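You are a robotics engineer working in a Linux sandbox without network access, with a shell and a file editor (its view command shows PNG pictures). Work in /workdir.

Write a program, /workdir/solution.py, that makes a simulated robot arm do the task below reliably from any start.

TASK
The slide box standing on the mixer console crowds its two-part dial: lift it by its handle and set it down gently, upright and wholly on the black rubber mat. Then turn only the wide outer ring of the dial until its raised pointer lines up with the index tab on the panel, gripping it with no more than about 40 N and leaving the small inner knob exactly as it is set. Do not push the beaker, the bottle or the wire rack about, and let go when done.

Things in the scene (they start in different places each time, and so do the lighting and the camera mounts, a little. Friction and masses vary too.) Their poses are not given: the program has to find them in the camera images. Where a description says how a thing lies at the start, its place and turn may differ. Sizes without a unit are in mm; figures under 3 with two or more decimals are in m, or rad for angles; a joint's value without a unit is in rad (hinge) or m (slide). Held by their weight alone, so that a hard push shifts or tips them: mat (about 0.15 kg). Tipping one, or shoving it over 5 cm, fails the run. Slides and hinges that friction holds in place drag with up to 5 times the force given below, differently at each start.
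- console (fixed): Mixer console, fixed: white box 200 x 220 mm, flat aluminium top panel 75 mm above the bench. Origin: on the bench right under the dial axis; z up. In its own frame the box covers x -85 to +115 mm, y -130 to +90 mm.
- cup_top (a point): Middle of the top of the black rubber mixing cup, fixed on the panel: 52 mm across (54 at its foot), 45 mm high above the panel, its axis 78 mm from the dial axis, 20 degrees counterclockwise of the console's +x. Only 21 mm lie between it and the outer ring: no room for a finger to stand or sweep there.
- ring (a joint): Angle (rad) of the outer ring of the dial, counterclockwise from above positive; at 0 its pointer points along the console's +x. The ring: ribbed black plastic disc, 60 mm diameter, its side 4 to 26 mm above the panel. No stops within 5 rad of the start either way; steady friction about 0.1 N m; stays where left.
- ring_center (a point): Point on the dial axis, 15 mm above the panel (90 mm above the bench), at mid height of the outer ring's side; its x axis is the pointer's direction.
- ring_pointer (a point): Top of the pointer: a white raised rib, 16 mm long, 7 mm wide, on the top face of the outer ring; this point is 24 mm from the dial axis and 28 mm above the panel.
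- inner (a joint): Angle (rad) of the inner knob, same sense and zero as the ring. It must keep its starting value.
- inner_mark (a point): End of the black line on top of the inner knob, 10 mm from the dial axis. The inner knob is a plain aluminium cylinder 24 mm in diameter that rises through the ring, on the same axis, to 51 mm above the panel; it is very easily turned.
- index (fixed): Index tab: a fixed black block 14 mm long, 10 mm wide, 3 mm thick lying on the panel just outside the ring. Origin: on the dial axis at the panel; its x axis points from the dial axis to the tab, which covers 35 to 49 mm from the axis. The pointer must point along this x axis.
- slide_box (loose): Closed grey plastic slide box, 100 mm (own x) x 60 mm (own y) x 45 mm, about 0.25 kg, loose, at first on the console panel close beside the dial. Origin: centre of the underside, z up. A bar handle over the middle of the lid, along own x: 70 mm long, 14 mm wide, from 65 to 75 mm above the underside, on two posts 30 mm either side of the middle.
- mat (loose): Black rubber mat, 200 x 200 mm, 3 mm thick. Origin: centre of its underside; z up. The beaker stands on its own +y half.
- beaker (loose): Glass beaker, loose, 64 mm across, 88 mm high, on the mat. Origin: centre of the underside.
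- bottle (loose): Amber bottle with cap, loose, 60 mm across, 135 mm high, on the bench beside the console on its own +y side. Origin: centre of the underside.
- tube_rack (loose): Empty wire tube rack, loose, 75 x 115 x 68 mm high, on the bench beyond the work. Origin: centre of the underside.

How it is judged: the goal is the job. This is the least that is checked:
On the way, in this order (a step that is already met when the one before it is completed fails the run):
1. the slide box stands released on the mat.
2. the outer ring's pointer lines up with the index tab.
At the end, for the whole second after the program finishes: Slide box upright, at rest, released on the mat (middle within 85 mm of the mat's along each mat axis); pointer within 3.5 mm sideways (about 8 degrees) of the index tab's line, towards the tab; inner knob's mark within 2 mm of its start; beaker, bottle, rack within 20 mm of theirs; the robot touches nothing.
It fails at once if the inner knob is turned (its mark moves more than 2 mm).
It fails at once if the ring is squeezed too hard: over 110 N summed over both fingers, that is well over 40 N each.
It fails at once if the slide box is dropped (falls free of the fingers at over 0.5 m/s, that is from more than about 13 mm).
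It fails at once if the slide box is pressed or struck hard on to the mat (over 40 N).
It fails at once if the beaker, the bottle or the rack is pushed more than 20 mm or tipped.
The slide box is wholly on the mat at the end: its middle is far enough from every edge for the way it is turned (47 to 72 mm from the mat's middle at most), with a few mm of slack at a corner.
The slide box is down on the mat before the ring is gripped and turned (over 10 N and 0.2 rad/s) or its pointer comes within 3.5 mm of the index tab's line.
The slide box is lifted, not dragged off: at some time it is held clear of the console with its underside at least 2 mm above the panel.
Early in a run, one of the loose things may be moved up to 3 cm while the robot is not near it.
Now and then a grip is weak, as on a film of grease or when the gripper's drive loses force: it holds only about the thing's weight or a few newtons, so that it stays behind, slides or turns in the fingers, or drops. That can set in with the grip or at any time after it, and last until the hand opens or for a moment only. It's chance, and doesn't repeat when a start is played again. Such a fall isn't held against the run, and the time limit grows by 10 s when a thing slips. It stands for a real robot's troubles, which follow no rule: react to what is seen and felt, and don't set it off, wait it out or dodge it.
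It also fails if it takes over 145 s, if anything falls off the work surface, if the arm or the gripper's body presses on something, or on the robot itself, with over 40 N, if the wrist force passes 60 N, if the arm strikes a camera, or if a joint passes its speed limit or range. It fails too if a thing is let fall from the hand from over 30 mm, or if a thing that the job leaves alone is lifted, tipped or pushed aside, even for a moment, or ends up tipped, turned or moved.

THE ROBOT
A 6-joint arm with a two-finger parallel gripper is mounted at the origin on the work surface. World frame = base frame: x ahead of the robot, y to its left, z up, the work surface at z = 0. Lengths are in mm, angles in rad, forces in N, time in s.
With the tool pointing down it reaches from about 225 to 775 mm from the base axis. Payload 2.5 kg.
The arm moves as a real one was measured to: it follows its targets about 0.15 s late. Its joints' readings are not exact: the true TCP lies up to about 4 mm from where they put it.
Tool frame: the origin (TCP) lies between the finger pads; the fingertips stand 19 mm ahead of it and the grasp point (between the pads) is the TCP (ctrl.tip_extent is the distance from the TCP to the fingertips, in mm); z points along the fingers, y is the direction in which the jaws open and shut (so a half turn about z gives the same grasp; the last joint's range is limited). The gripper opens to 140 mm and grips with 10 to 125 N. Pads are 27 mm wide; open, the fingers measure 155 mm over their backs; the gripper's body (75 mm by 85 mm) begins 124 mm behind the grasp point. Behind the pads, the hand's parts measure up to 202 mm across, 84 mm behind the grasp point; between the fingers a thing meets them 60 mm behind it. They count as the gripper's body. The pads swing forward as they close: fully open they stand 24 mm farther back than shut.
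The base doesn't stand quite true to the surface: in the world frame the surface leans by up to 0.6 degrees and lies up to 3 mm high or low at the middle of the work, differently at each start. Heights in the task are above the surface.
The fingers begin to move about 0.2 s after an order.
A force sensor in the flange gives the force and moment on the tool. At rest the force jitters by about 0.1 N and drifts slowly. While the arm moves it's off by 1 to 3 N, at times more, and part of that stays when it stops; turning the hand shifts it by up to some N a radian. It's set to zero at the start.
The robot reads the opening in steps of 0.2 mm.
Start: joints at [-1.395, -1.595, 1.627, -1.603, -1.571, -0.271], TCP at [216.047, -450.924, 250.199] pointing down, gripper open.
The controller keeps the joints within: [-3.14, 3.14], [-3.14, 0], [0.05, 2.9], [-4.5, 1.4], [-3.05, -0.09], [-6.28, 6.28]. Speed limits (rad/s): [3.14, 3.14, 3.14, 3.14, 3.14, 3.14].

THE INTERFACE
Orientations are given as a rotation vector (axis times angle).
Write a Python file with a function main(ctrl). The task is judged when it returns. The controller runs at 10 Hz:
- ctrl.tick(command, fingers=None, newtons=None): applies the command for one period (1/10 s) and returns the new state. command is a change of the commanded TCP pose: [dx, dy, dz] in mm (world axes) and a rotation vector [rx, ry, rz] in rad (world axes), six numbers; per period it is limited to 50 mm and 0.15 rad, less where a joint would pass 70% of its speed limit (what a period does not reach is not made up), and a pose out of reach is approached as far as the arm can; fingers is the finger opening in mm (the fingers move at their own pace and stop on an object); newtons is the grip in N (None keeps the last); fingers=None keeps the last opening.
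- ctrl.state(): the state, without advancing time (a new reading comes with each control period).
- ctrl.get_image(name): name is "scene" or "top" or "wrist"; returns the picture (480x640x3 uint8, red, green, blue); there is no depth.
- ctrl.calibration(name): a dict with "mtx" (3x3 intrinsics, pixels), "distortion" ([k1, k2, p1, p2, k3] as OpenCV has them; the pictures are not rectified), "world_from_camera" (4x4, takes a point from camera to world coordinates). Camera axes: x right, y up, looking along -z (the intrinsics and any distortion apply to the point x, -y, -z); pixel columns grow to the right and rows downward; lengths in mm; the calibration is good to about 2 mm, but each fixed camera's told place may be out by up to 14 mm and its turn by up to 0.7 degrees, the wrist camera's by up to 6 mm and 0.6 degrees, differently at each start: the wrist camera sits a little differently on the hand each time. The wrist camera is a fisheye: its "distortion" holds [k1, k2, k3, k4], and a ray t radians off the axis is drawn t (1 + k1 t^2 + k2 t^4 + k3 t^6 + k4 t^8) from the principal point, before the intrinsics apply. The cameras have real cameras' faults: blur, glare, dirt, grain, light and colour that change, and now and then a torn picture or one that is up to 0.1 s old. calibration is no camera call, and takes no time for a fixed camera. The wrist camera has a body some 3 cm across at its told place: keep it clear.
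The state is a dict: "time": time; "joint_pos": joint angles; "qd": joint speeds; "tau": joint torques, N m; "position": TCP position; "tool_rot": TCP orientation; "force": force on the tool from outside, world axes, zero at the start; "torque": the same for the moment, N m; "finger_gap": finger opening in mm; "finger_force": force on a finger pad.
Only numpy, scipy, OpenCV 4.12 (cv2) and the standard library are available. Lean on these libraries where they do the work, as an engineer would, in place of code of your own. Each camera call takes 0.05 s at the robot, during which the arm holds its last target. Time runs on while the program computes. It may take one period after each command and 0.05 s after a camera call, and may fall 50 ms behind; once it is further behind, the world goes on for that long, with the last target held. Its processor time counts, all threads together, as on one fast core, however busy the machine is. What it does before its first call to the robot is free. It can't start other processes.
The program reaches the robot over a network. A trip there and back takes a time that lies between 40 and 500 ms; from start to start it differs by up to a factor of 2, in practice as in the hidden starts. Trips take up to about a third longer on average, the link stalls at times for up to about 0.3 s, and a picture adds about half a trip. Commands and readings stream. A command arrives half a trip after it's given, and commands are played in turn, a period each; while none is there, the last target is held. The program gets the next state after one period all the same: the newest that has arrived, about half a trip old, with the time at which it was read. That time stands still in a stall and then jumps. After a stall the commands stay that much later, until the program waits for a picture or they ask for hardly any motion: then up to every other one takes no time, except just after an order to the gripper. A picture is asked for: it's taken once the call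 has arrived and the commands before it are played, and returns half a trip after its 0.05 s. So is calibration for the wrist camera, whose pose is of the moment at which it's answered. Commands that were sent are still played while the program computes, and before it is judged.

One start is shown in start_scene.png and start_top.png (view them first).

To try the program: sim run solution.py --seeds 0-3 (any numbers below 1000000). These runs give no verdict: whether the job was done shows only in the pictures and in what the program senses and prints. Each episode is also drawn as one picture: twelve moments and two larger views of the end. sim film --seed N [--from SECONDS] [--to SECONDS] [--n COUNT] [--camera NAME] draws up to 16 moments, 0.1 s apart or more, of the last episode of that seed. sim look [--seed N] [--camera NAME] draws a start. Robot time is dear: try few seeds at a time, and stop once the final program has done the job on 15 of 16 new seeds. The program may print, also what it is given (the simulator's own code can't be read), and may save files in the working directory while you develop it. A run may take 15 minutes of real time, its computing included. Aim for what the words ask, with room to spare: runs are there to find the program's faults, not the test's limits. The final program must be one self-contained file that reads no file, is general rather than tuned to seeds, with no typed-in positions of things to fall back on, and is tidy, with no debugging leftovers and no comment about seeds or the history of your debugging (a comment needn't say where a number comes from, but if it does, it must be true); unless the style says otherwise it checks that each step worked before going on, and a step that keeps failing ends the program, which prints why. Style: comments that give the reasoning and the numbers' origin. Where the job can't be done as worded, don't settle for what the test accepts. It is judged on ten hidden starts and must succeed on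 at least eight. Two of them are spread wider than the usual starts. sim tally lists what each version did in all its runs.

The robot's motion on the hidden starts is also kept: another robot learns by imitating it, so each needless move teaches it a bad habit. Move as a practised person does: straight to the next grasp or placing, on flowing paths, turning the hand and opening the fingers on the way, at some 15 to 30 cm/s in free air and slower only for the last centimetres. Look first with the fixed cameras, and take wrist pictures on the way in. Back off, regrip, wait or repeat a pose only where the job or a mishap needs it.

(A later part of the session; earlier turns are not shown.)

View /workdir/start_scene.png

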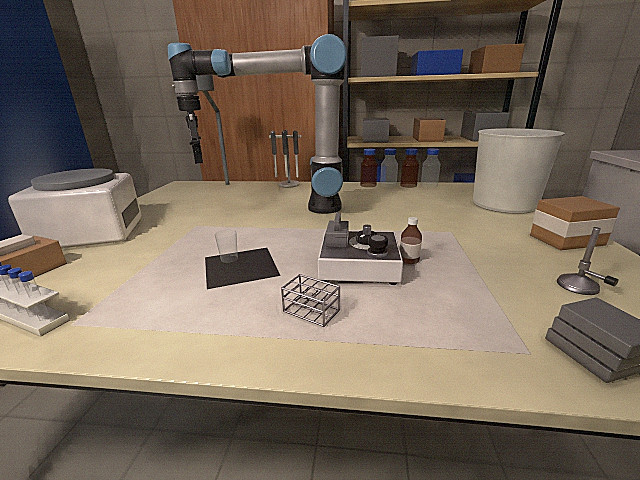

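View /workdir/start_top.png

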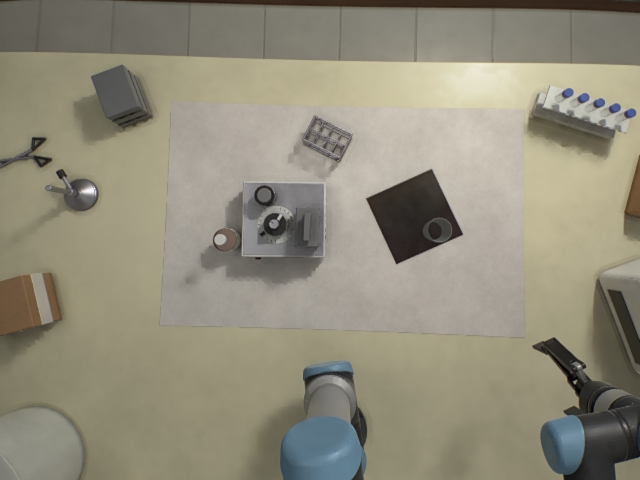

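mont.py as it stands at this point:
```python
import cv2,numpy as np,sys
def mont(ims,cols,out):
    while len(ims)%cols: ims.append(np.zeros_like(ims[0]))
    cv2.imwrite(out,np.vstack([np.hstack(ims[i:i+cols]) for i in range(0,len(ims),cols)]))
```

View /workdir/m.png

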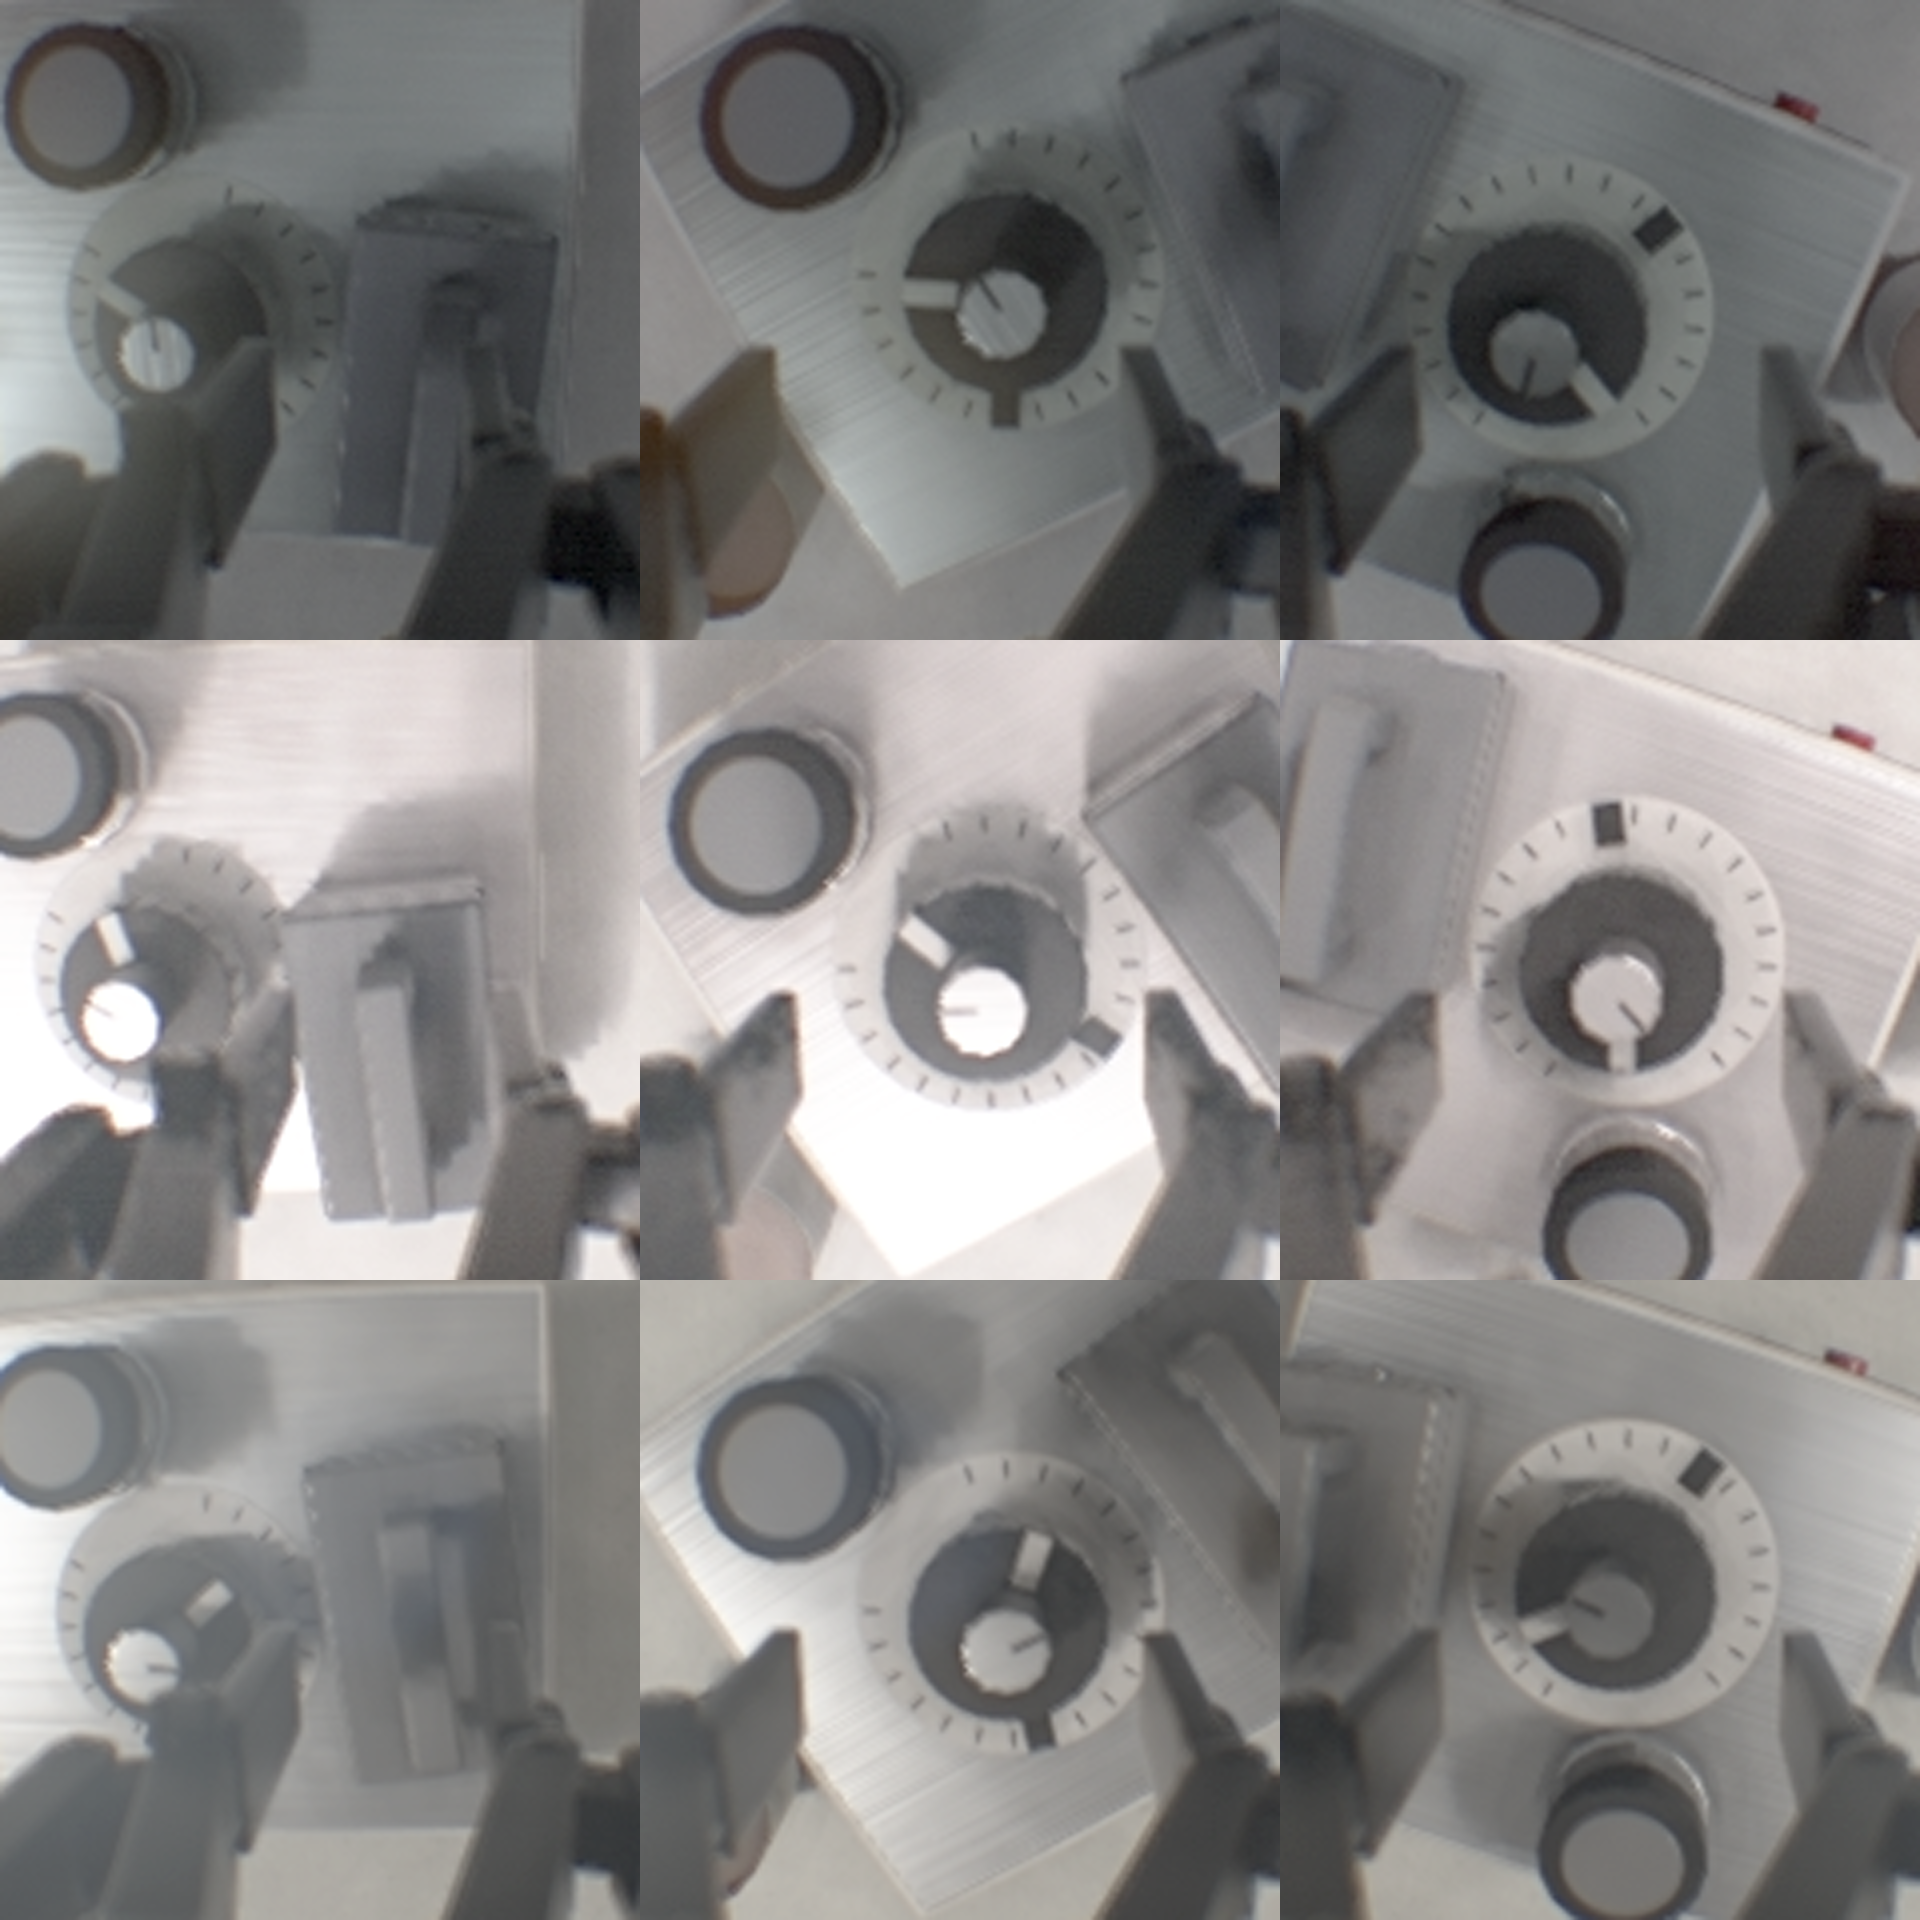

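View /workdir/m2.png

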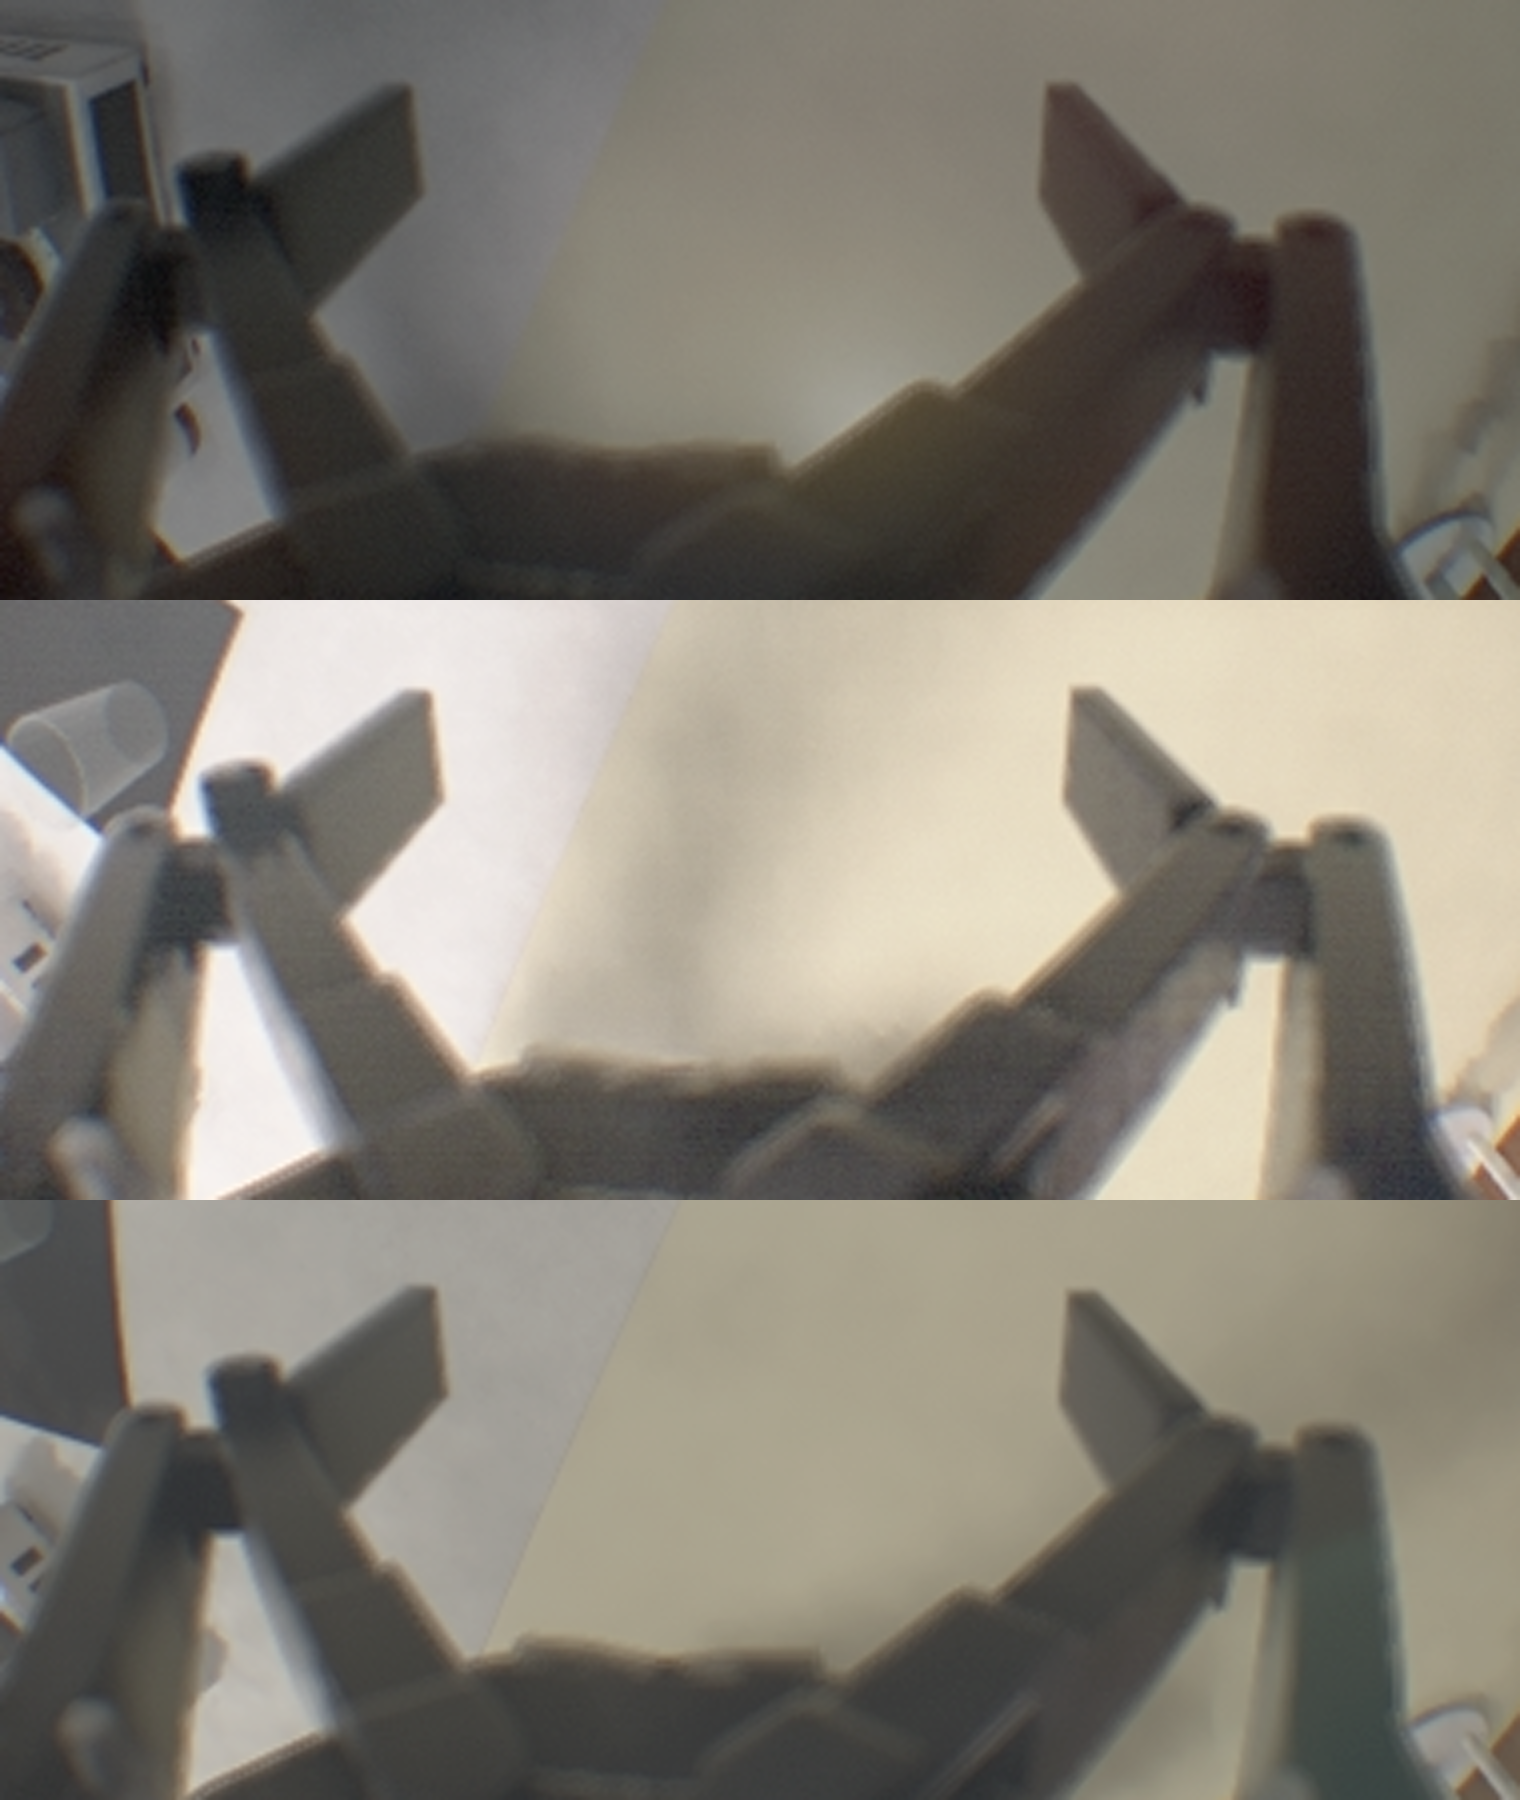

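```bash
cd /workdir; cat > vis.py <<'E'
import numpy as np, cv2
from scipy.spatial.transform import Rotation as Rot
from scipy.optimize import least_squares
from scipy.ndimage import map_coordinates
cv2.setNumThreads(1)
def unit(a): return np.stack([np.cos(a),np.sin(a)],-1)
def frame(p,rv):
    T=np.eye(4); T[:3,:3]=Rot.from_rotvec(rv).as_matrix(); T[:3,3]=p; return T
def level(q): return frame(q[:3],[0,0,q[3]])
def apply(T,P): return P@T[:3,:3].T+T[:3,3]
class View:
    def __init__(s,img,cal,pose,fisheye=False):
        s.img=img; s.K=np.array(cal['mtx']); s.D=np.array(cal['distortion']); s.fisheye=fisheye; s.pose=pose
        s.gray=cv2.GaussianBlur(cv2.cvtColor(img,cv2.COLOR_RGB2GRAY).astype(np.float32),(0,0),0.7)
    def project(s,P,pose=None):
        T=s.pose if pose is None else pose
        q=((P-T[:3,3])@T[:3,:3])*[1,-1,-1]
        r=np.hypot(q[...,0],q[...,1])+1e-9
        t=np.arctan2(r,q[...,2]); t2=t*t; k=s.D
        f=t*(1+t2*(k[0]+t2*(k[1]+t2*(k[2]+t2*k[3]))))/r
        return q[...,:2]*f[...,None]*[s.K[0,0],s.K[1,1]]+s.K[:2,2]
def line(a,b,out,pol,sp=3):
    a,b=np.array(a,float),np.array(b,float); L=np.linalg.norm(b-a); n=max(2,int(L/sp)); u=(np.arange(n)+.5)/n
    return np.c_[a+u[:,None]*(b-a),np.tile([*(b-a)/L,*out,pol],(n,1))]
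def arc(c,r,z,pol,mid=0,half=np.pi,sp=3):
    n=max(3,int(2*half*r/sp)); a=mid+half*((2*np.arange(n)+1)/n-1); u=unit(a); o=np.zeros(n)
    return np.c_[c+r*u,o+z,-u[:,1],u[:,0],o,u,o,o+pol]
def measure(v,E,T,reach,pose=None):
    p=v.project(apply(T,E[:,:3]),pose); t=v.project(apply(T,E[:,:3]+E[:,3:6]),pose)-p; o=v.project(apply(T,E[:,:3]+E[:,6:9]),pose)-p
    t/=np.linalg.norm(t,axis=1)[:,None]; n=np.c_[-t[:,1],t[:,0]]; n*=np.sign((n*o).sum(1))[:,None]
    d=np.arange(-reach-1,reach+1.01,.5); uv=(p[:,None]+d[:,None]*n[:,None]).astype(np.float32)
    I=sum(cv2.remap(v.gray,uv+np.float32(k*t[:,None]),None,cv2.INTER_CUBIC) for k in(-1,0,1))/3
    g=I[:,2:]-I[:,:-2]; d=d[1:-1]; pol=E[:,9:10]; g=np.where(pol==0,abs(g),g*pol)
    i=np.argmax(g*np.exp(-.5*(d/reach)**2),1).clip(1,len(d)-2); k=np.arange(len(E))
    a,b,c=g[k,i-1],g[k,i],g[k,i+1]; off=d[i]+.5*np.clip(.5*(a-c)/np.minimum(a-2*b+c,-1e-6),-1,1)
    ok=(b>1.5)&(abs(off)<reach)
    return p+off[:,None]*n,n,ok*b/(b+4),off
def pads(tip=-5,g=70,th=7.5,w=13.5):
    E=[]
    for s in(-1,1):
        E+=[line((-w+2,s*g,tip),(w-2,s*g,tip),(0,-s,0),1,2),line((-w,s*g,tip-3),(-w,s*g,tip-25),(-1,0,0),1,2),
            line((w,s*(g+th),tip-3),(w,s*(g+th),tip-28),(1,0,0),1,2),line((w,s*(g+2),tip),(w,s*(g+th-1.5),tip),(1,0,0),1,1)]
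    return E
def console(eye):
    c=78*unit(np.radians(20)); f=lambda p:np.arctan2(p[1]-eye[1],p[0]-eye[0]); o=np.zeros(2)
    return [arc(c,26,45,1,f(c),1.5),arc(c,20,45,-1),arc(o,30,26,1,f(o),1.5),arc(o,30,4,1,f(o)+np.pi,1.3),arc(o,12,51,-1,sp=2),arc(o,52,0.5,0)]
E
cat > t1.py <<'E'
from vis import *; from mont import mont; import pickle,glob
np.set_printoptions(precision=2,suppress=True,linewidth=200)
ims=[]
for f in sorted(glob.glob('d/p1*')):
    d=pickle.load(open(f,'rb')); R=d['rec']
    tool=lambda r:frame(r['state']['position'],r['state']['tool_rot'])
    M0=np.linalg.inv(tool(R[1]))@R[1]['cal']['world_from_camera']
    V=[View(r['img'],r['cal'],None,True) for r in R]
    mount=lambda x:M0@frame(x[:3],np.radians(x[3:6]))
    cons=lambda x:frame(x[6:9],[0,0,x[9]])@frame([0,0,0],[*np.radians(x[10:12]),0])
    x=np.r_[np.zeros(6),d['console'][:2],75,d['console'][2],0,0]
    # coarse
    best=[]
    E=np.vstack(console(np.array([60,-30])))[:-100]
    for dx in range(-24,25,4):
        for dy in range(-24,25,4):
            y=x.copy(); y[6:8]+=[dx,dy]; m=measure(V[4],E,cons(y),3,tool(R[4])@M0); best.append((m[2].sum(),dx,dy))
    x[6:8]+=max(best)[1:]
    for usepads in (0,1):
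      for reach in (8,6,4,2,2,2):
        obs=[]
        for i in ([4] if reach==8 and not usepads else [2,3,4,5,6]):
            P=tool(R[i])@mount(x); S=console(apply(np.linalg.inv(cons(x)),P[:3,3])); E=np.vstack(S); obs.append((i,E,measure(V[i],E,cons(x),reach,P),S))
        Sp=pads(); Ep=np.vstack(Sp); mp=measure(V[1],Ep,np.eye(4),reach,mount(x))
        def res(x):
            r=[((V[i].project(apply(cons(x),E[:,:3]),tool(R[i])@mount(x))-m[0])*m[1]).sum(1)*m[2] for i,E,m,_ in obs]
            r.append(usepads*((V[1].project(Ep[:,:3],mount(x))-mp[0])*mp[1]).sum(1)*mp[2])
            return np.r_[np.concatenate(r),x[:3]/3*.5,x[3:6]/.35*.5,x[10:]/.4*.5,(x[8]-75)/8]
        x=least_squares(res,x,loss='cauchy',f_scale=reach/4,x_scale='jac').x
      print(usepads,x)
      for i,E,m,S in obs:
        k=np.cumsum([0]+[len(s) for s in S]); print('  ',i,np.array([np.median(m[3][a:b][m[2][a:b]>0]) for a,b in zip(k,k[1:])]))
      k=np.cumsum([0]+[len(s) for s in Sp]); mp=measure(V[1],Ep,np.eye(4),5,mount(x)); print('  pads',np.array([np.median(mp[3][a:b]) for a,b in zip(k,k[1:])]))
    for i,E,T,P in [(4,obs[2][1],cons(x),tool(R[4])@mount(x)),(1,Ep,np.eye(4),mount(x))]:
        im=cv2.resize((255*(R[i]['img'][...,::-1]/255)**.7).astype(np.uint8)[170:330,190:420],None,fx=4,fy=4,interpolation=cv2.INTER_CUBIC)
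        for p in V[i].project(apply(T,E[:,:3]),P): cv2.circle(im,tuple(np.round((p-[190,170]+.5)*4-.5).astype(int)),1,(0,0,255),-1)
        ims.append(im)
mont(ims,2,'m.png'); print(M0)
for c,s in d['log'][32:35]+d['log'][-3:]: print(c,s['position'])
E
python3 t1.py
```

View /workdir/m.png

```text
0 [  2.8   -0.87   1.08   0.01   0.66  -1.92 541.81 -97.35  70.08   0.36  -0.82  -0.42]
   2 [ 0.14 -0.65  0.23 -0.03 -0.32 -0.23]
   3 [ 0.16 -0.48  0.38 -0.09 -0.24 -0.24]
   4 [ 0.64 -0.32  0.48 -0.53 -0.1  -0.57]
   5 [-0.45  0.2   0.44 -0.3  -0.76 -0.44]
   6 [ 0.74  0.32 -0.95 -0.03  0.78  0.02]
  pads [-5.5  -3.58  0.7  -2.38  5.13  5.5  -0.17 -5.5 ]
1 [   2.87    2.44    0.96    0.39   -0.37    0.05  547.15 -103.77   71.18    0.4    -1.53   -0.29]
   2 [ 0.13 -0.71  0.2  -0.02 -0.39 -0.28]
   3 [ 0.22 -0.7   0.49 -0.04 -0.58 -0.13]
   4 [ 0.15 -1.    0.53 -0.62 -0.28 -0.72]
   5 [ 0.19 -0.96  0.11 -0.04 -0.32 -0.57]
   6 [ 0.17 -0.75 -0.19  0.31 -0.17 -0.32]
  pads [-0.19 -0.52 -0.92  0.06  0.09 -0.72  0.24  1.14]
0 [  8.29  -0.01  -0.11  -0.6    1.61  -0.57 549.74 149.55  75.18  -0.48   1.32  -2.11]
   2 [ 0.38 -0.35  0.45 -0.23  0.19 -0.41]
   3 [-0.39 -0.37  0.17 -0.2   0.42 -0.28]
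   4 [ 0.63 -0.43  0.58 -0.91 -0.01 -0.31]
   5 [-0.34 -0.64 -0.7  -0.03 -1.34 -0.21]
   6 [-0.02 -0.54 -0.03  0.37 -0.03  0.06]
  pads [ 1.14  5.5  -5.5  -5.5  -3.52 -0.02 -3.62 -5.5 ]
1 [  1.73  10.99  -1.98  -2.08   0.52  -0.95 551.48 148.78  71.03  -0.48   0.79  -0.42]
   2 [ 0.28 -0.61  0.81  0.21  0.04 -0.7 ]
   3 [ 0.06 -0.26  0.3  -0.28  0.33 -0.47]
   4 [ 0.61 -0.26  0.4  -0.85  0.   -0.25]
   5 [ 0.73 -0.02 -0.55 -0.75  0.21 -0.55]
   6 [ 0.42 -0.14  0.47 -1.09 -0.48 -0.53]
  pads [ 0.02 -0.84 -0.12  0.23 -0.07 -0.15 -0.72 -1.21]
0 [  1.31   0.93   1.16   0.43   0.41   1.38 553.02 170.96  65.59  -0.36  -0.07  -1.23]
   2 [ 0.03 -0.38  0.07 -0.01 -0.17 -0.3 ]
   3 [-0.04 -0.47  0.32 -0.45 -0.42 -0.12]
   4 [ 0.34  0.    0.23 -0.17 -0.11 -0.54]
   5 [ 0.38  1.07  0.61 -1.   -1.16  0.31]
   6 [ 0.55 -0.14  0.09 -0.4  -0.55  0.05]
  pads [ 1.5   4.25 -5.5  -4.16 -0.96 -1.33 -0.67 -0.79]
1 [ -3.98   5.2    3.21   0.3   -0.55   1.46 555.76 167.37  68.58  -0.36  -0.49  -0.74]
   2 [ 0.13 -0.66  0.09  0.02 -0.33 -0.61]
   3 [ 0.32 -0.55  0.54 -0.2  -0.7  -0.53]
   4 [ 0.08 -0.43  0.04 -0.3  -0.17 -0.69]
   5 [ 0.42 -0.27  0.19  0.15 -0.34 -0.51]
   6 [ 0.32 -0.51 -0.11  0.29 -0.32 -0.6 ]
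  pads [-0.1  -0.31 -0.37 -0.07  0.15 -2.33  1.73  3.44]
[[  -0.      0.98    0.21   68.64]
 [   1.      0.     -0.     15.69]
 [  -0.      0.21   -0.98 -203.94]
 [   0.      0.      0.      1.  ]]
[538.49  87.85 235.    -0.4 ] [515.53  48.94 236.18]
[538.49  87.85 235.    -0.4 ] [523.38  62.24 235.76]
[538.49  87.85 235.    -0.4 ] [528.75  71.35 235.48]
[ 642.  -152.   135.    -0.4] [ 642.19 -152.09  189.84]
[ 642.  -152.   135.    -0.4] [ 642.21 -152.1   177.62]
[ 642.  -152.   135.    -0.4] [ 642.14 -152.07  164.73]
```

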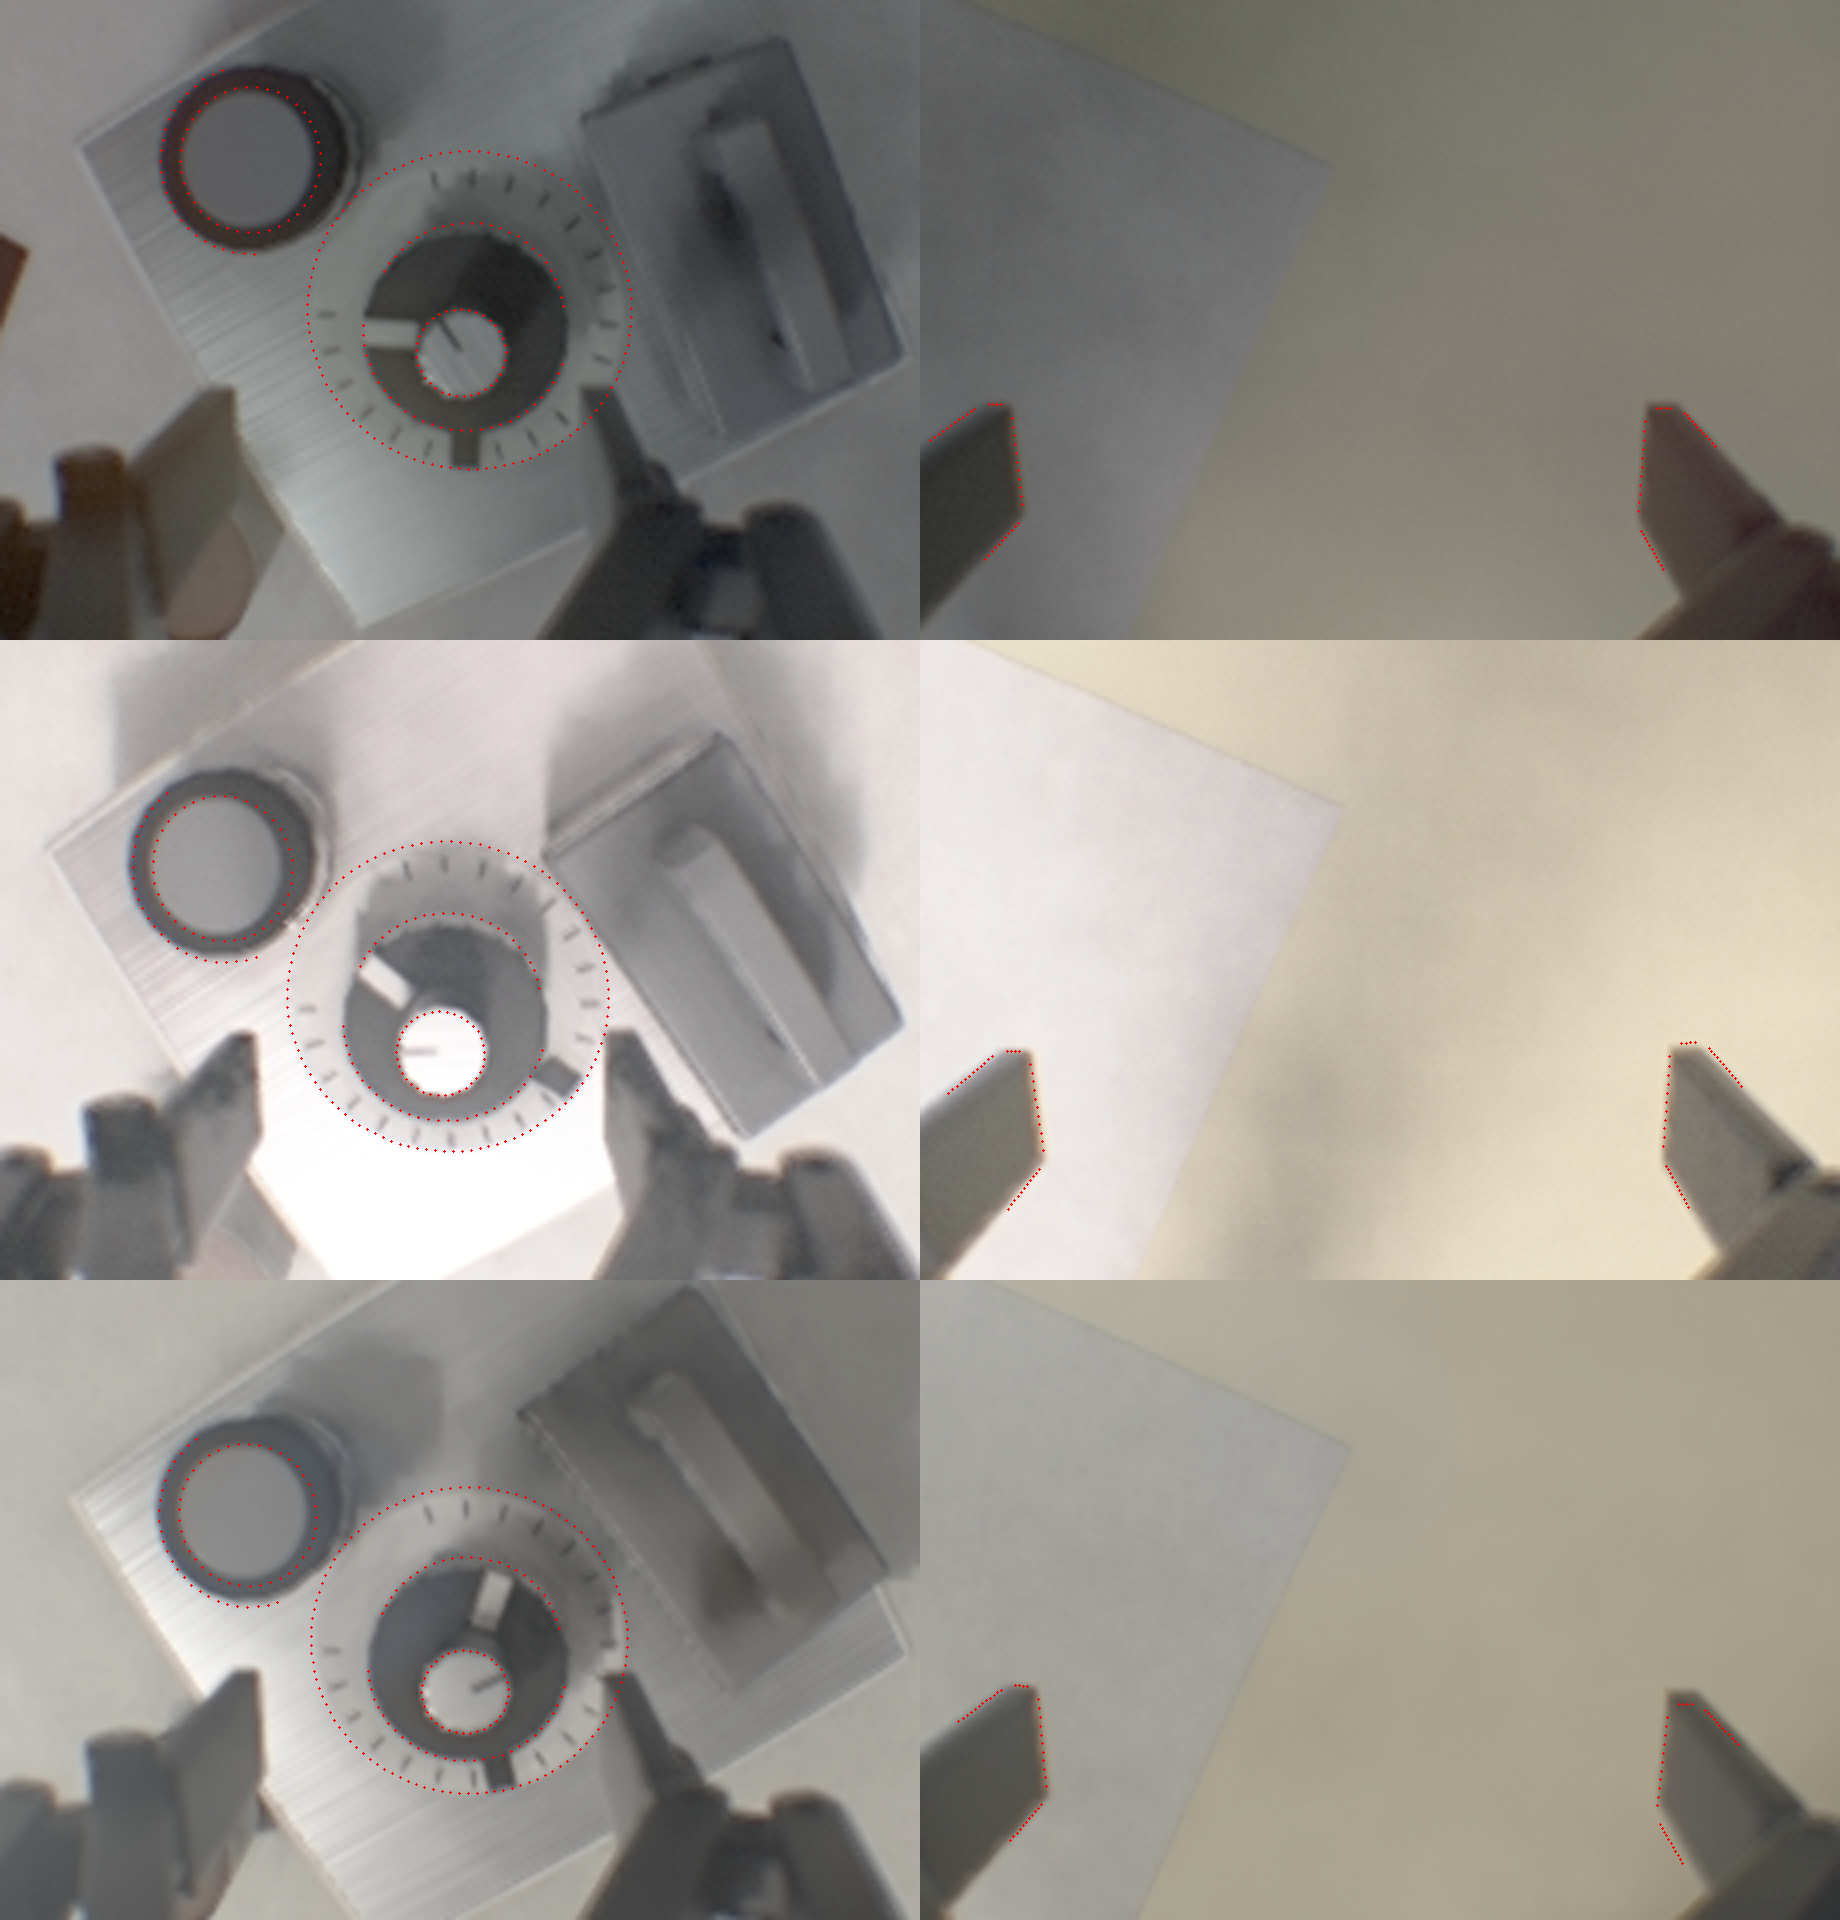

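```bash
cd /workdir; cat > t1.py <<'E'
from vis import *; from mont import mont; import pickle,glob
np.set_printoptions(precision=2,suppress=True,linewidth=200)
def console(eye):
    c=78*unit(np.radians(20)); f=lambda p:np.arctan2(p[1]-eye[1],p[0]-eye[0]); o=np.zeros(2)
    return [arc(c,26.2,45,1,f(c),1.5),arc(c,19.4,45,-1),arc(o,30,26,1,f(o),1.7),arc(o,30,26,1,f(o)+np.pi,1.3),arc(o,12.2,51,-1,sp=2),arc(o,51.5,0.5,0)]
ims=[]
for f in sorted(glob.glob('d/p1*')):
    d=pickle.load(open(f,'rb')); R=d['rec']
    tool=lambda r:frame(r['state']['position'],r['state']['tool_rot'])
    M0=np.linalg.inv(tool(R[1]))@R[1]['cal']['world_from_camera']
    V=[View(r['img'],r['cal'],None,True) for r in R]
    mount=lambda x:frame(x[:3],[0,0,0])@M0@frame([0,0,0],np.radians(x[3:6]))
    cons=lambda x:frame(x[6:9],[0,0,x[9]])@frame([0,0,0],[*np.radians(x[10:12]),0])
    x=np.r_[np.zeros(6),d['console'][:2],75,d['console'][2],0,0]
    Sp=pads(); Ep=np.vstack(Sp)
    x[:2]=max((measure(V[1],Ep,np.eye(4),2,mount([a,b,0,0,0,0]))[2].sum(),a,b) for a in range(-12,13,2) for b in range(-12,13,2))[1:]
    E=np.vstack(console(np.array([60,-30]))[:-1]); best=[]
    for dx in range(-24,25,3):
        for dy in range(-24,25,3):
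            y=x.copy(); y[6:8]+=[dx,dy]; m=measure(V[4],E,cons(y),2,tool(R[4])@mount(x)); best.append((m[2].sum(),dx,dy))
    x[6:8]+=max(best)[1:]
    for usepads,views in ((1,[]),(1,[2,3,4,5,6]),(0,[2,3,4,5,6]),(1,[2,4]),(1,[3,5]),(1,[6])):
      for reach in (5,5,4,4,3,3,2,2,2):
        obs=[]
        for i in views:
            P=tool(R[i])@mount(x); S=console(apply(np.linalg.inv(cons(x)),P[:3,3])); E=np.vstack(S); obs.append((i,E,measure(V[i],E,cons(x),reach,P),S))
        mp=measure(V[1],Ep,np.eye(4),reach,mount(x))
        def res(x):
            r=[((V[i].project(apply(cons(x),E[:,:3]),tool(R[i])@mount(x))-m[0])*m[1]).sum(1)*m[2] for i,E,m,_ in obs]
            r.append(usepads*((V[1].project(Ep[:,:3],mount(x))-mp[0])*mp[1]).sum(1)*mp[2])
            return np.r_[np.concatenate(r),x[:3]/3*.5,x[3:6]/.35*.5,x[10:]/.4*.5,(x[8]-75)/8]
        rho=lambda z,f=(reach/3)**2:np.where(np.arange(len(z))<len(z)-9,[f*np.log1p(z/f),1/(1+z/f),0*z],[z,0*z+1,0*z])
        x=least_squares(res,x,loss=rho,x_scale='jac').x
      print(usepads,views,x)
      if len(views)==5:
       for i,E,m,S in obs:
        k=np.cumsum([0]+[len(s) for s in S]); print('      ',i,np.array([np.median(m[3][a:b][m[2][a:b]>0]) for a,b in zip(k,k[1:])]))
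      k=np.cumsum([0]+[len(s) for s in Sp]); mp=measure(V[1],Ep,np.eye(4),5,mount(x)); print('    pads',np.array([np.median(mp[3][a:b]) for a,b in zip(k,k[1:])]))
    print()
E
python3 t1.py
```

```text
1 [] [   3.15    3.86    0.06    0.06   -0.19   -0.26  547.   -102.     75.      0.44    0.      0.  ]
    pads [-0.03 -0.46 -0.85  0.03 -0.03 -0.38 -0.3   0.2 ]
1 [2, 3, 4, 5, 6] [   2.85    3.08   -0.35    0.31   -0.32    0.1   546.9  -103.42   71.54    0.4    -1.02    0.  ]
       2 [-0.13 -0.8   0.08  0.32 -0.55 -0.31]
       3 [-0.11 -0.96  0.33  0.15 -0.69 -0.2 ]
       4 [-0.17 -0.8   0.44 -0.12 -0.47 -0.49]
       5 [-0.02 -0.75  0.23  0.46 -0.48 -0.44]
       6 [-0.02 -0.86 -0.06  0.46 -0.38 -0.44]
    pads [-0.19 -0.44 -0.95 -0.03  0.08 -0.8   0.29  1.17]
0 [2, 3, 4, 5, 6] [   3.97    3.62   -1.36    0.15   -0.22    0.37  546.88 -103.3    72.58    0.41   -0.86    0.03]
       2 [-0.22 -0.8   0.15  0.21 -0.61 -0.23]
       3 [-0.12 -0.97  0.34  0.04 -0.7  -0.25]
       4 [-0.23 -0.71  0.37  0.01 -0.42 -0.52]
       5 [-0.06 -0.72  0.21  0.49 -0.5  -0.42]
       6 [ 0.07 -0.86 -0.13  0.62 -0.29 -0.44]
    pads [-0.5  -0.26 -0.62 -0.34 -0.61 -1.79  1.32  1.72]
1 [2, 4] [   4.36    5.27    0.86   -0.34    0.18   -0.24  544.79 -102.75   70.43    0.39   -0.85    0.25]
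    pads [-0.11 -0.37 -0.71 -0.11  0.11 -0.45 -0.26  0.2 ]
1 [3, 5] [   1.97    3.09   -0.68    0.46   -0.4    -0.21  547.27 -103.49   71.55    0.4    -0.73    0.03]
    pads [-0.01 -0.45 -0.98  0.09 -0.14 -0.48 -0.13  0.38]
1 [6] [   2.94    3.77   -0.08    0.13   -0.22   -0.26  547.47 -102.51   70.62    0.4    -0.01   -0.13]
    pads [-0.07 -0.46 -0.97  0.05 -0.03 -0.37 -0.3   0.22]

1 [] [  3.91  -1.02   1.09   0.07  -0.06  -0.39 555.   145.5   75.    -0.45   0.     0.  ]
    pads [-0.03 -0.5  -0.48  0.06  0.01 -0.51 -0.3   0.14]
1 [2, 3, 4, 5, 6] [  4.34  -3.92   0.68   0.16  -0.7    0.05 553.77 142.29  74.58  -0.44  -0.86  -0.68]
       2 [-0.06 -0.76  0.06  0.4  -0.12 -0.35]
       3 [-0.01 -0.89  0.31  0.14 -0.12 -0.51]
       4 [-0.32 -0.74  0.41 -0.19 -0.31 -0.44]
       5 [-0.07 -0.8   0.17  0.   -0.29 -0.43]
       6 [-0.05 -0.87 -0.02  0.52 -0.28 -0.2 ]
    pads [-0.22 -0.63 -0.38  0.07  0.09 -1.12  0.39  1.3 ]
0 [2, 3, 4, 5, 6] [  6.04  -3.65   0.18  -0.14  -0.65   0.22 553.74 142.38  75.32  -0.44  -0.76  -0.67]
       2 [-0.05 -0.76  0.13  0.22 -0.16 -0.28]
       3 [-0.03 -0.84  0.4   0.15 -0.12 -0.4 ]
       4 [-0.4  -0.89  0.33 -0.02 -0.15 -0.39]
       5 [-0.16 -0.88  0.15  0.21 -0.41 -0.34]
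       6 [ 0.06 -0.93 -0.08  0.58 -0.2  -0.2 ]
    pads [-0.45 -0.87  0.07  0.25 -0.37 -1.77  1.4   1.96]
1 [2, 4] [  6.21  -1.59   2.04  -0.64  -0.19  -0.34 552.92 144.47  73.83  -0.46  -0.49  -0.78]
    pads [-0.05 -0.49 -0.48 -0.09  0.04 -0.49 -0.28  0.11]
1 [3, 5] [  3.92  -3.53   0.56   0.15  -0.7   -0.32 553.62 141.89  75.    -0.44  -0.81  -0.45]
    pads [-0.01 -0.66 -0.4   0.19 -0.15 -0.54 -0.19  0.32]
1 [6] [  3.11  -1.36   0.7    0.32  -0.15  -0.38 554.44 142.16  73.39  -0.44  -0.02  -0.49]
    pads [-0.05 -0.47 -0.5   0.1  -0.02 -0.51 -0.33  0.17]

1 [] [  4.96  -0.57  -1.81   0.05   0.1    0.21 553.5  167.    75.    -0.4    0.     0.  ]
    pads [-0.04 -0.52 -0.39  0.14 -0.06 -0.57 -0.43  0.15]
1 [2, 3, 4, 5, 6] [  4.84  -3.18  -2.1    0.31  -0.38   1.01 555.73 167.48  70.29  -0.36  -0.38  -0.24]
       2 [-0.06 -0.89 -0.1   0.4  -0.46 -0.44]
       3 [ 0.02 -0.62  0.26  0.05 -0.85 -0.31]
       4 [-0.02 -0.76  0.16  0.09 -0.31 -0.59]
       5 [ 0.11 -0.65  0.26  0.23 -0.38 -0.5 ]
       6 [ 0.11 -0.81 -0.13  0.41 -0.58 -0.4 ]
    pads [-0.22 -0.3  -0.78 -0.29  0.3  -1.34  0.51  1.9 ]
0 [2, 3, 4, 5, 6] [  5.89  -2.86  -2.42   0.16  -0.31   1.33 555.69 167.53  70.71  -0.36  -0.26  -0.2 ]
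       2 [-0.11 -0.86 -0.02  0.17 -0.37 -0.45]
       3 [-0.03 -0.63  0.37 -0.07 -0.84 -0.38]
       4 [-0.1  -0.78  0.02  0.17 -0.37 -0.53]
       5 [ 0.16 -0.64  0.21  0.25 -0.42 -0.48]
       6 [ 0.19 -0.8  -0.14  0.48 -0.51 -0.37]
    pads [-0.26 -0.11 -0.83 -0.46 -0.13 -1.95  1.46  2.69]
1 [2, 4] [  7.47   0.21  -0.57  -0.73   0.33   0.3  554.34 170.2   69.62  -0.38  -0.14   0.32]
    pads [-0.06 -0.41 -0.45 -0.12  0.06 -0.69 -0.37  0.18]
1 [3, 5] [  4.09  -3.56  -2.71   0.38  -0.65   0.36 556.   166.31  70.32  -0.37  -0.73  -0.36]
    pads [ 0.06 -0.53 -0.3   0.14 -0.3  -0.66 -0.27  0.4 ]
1 [6] [  3.95   0.28  -2.14   0.34   0.31   0.19 556.36 167.47  69.48  -0.37   0.54  -0.32]
    pads [-0.06 -0.45 -0.4   0.19 -0.07 -0.58 -0.43  0.15]
```

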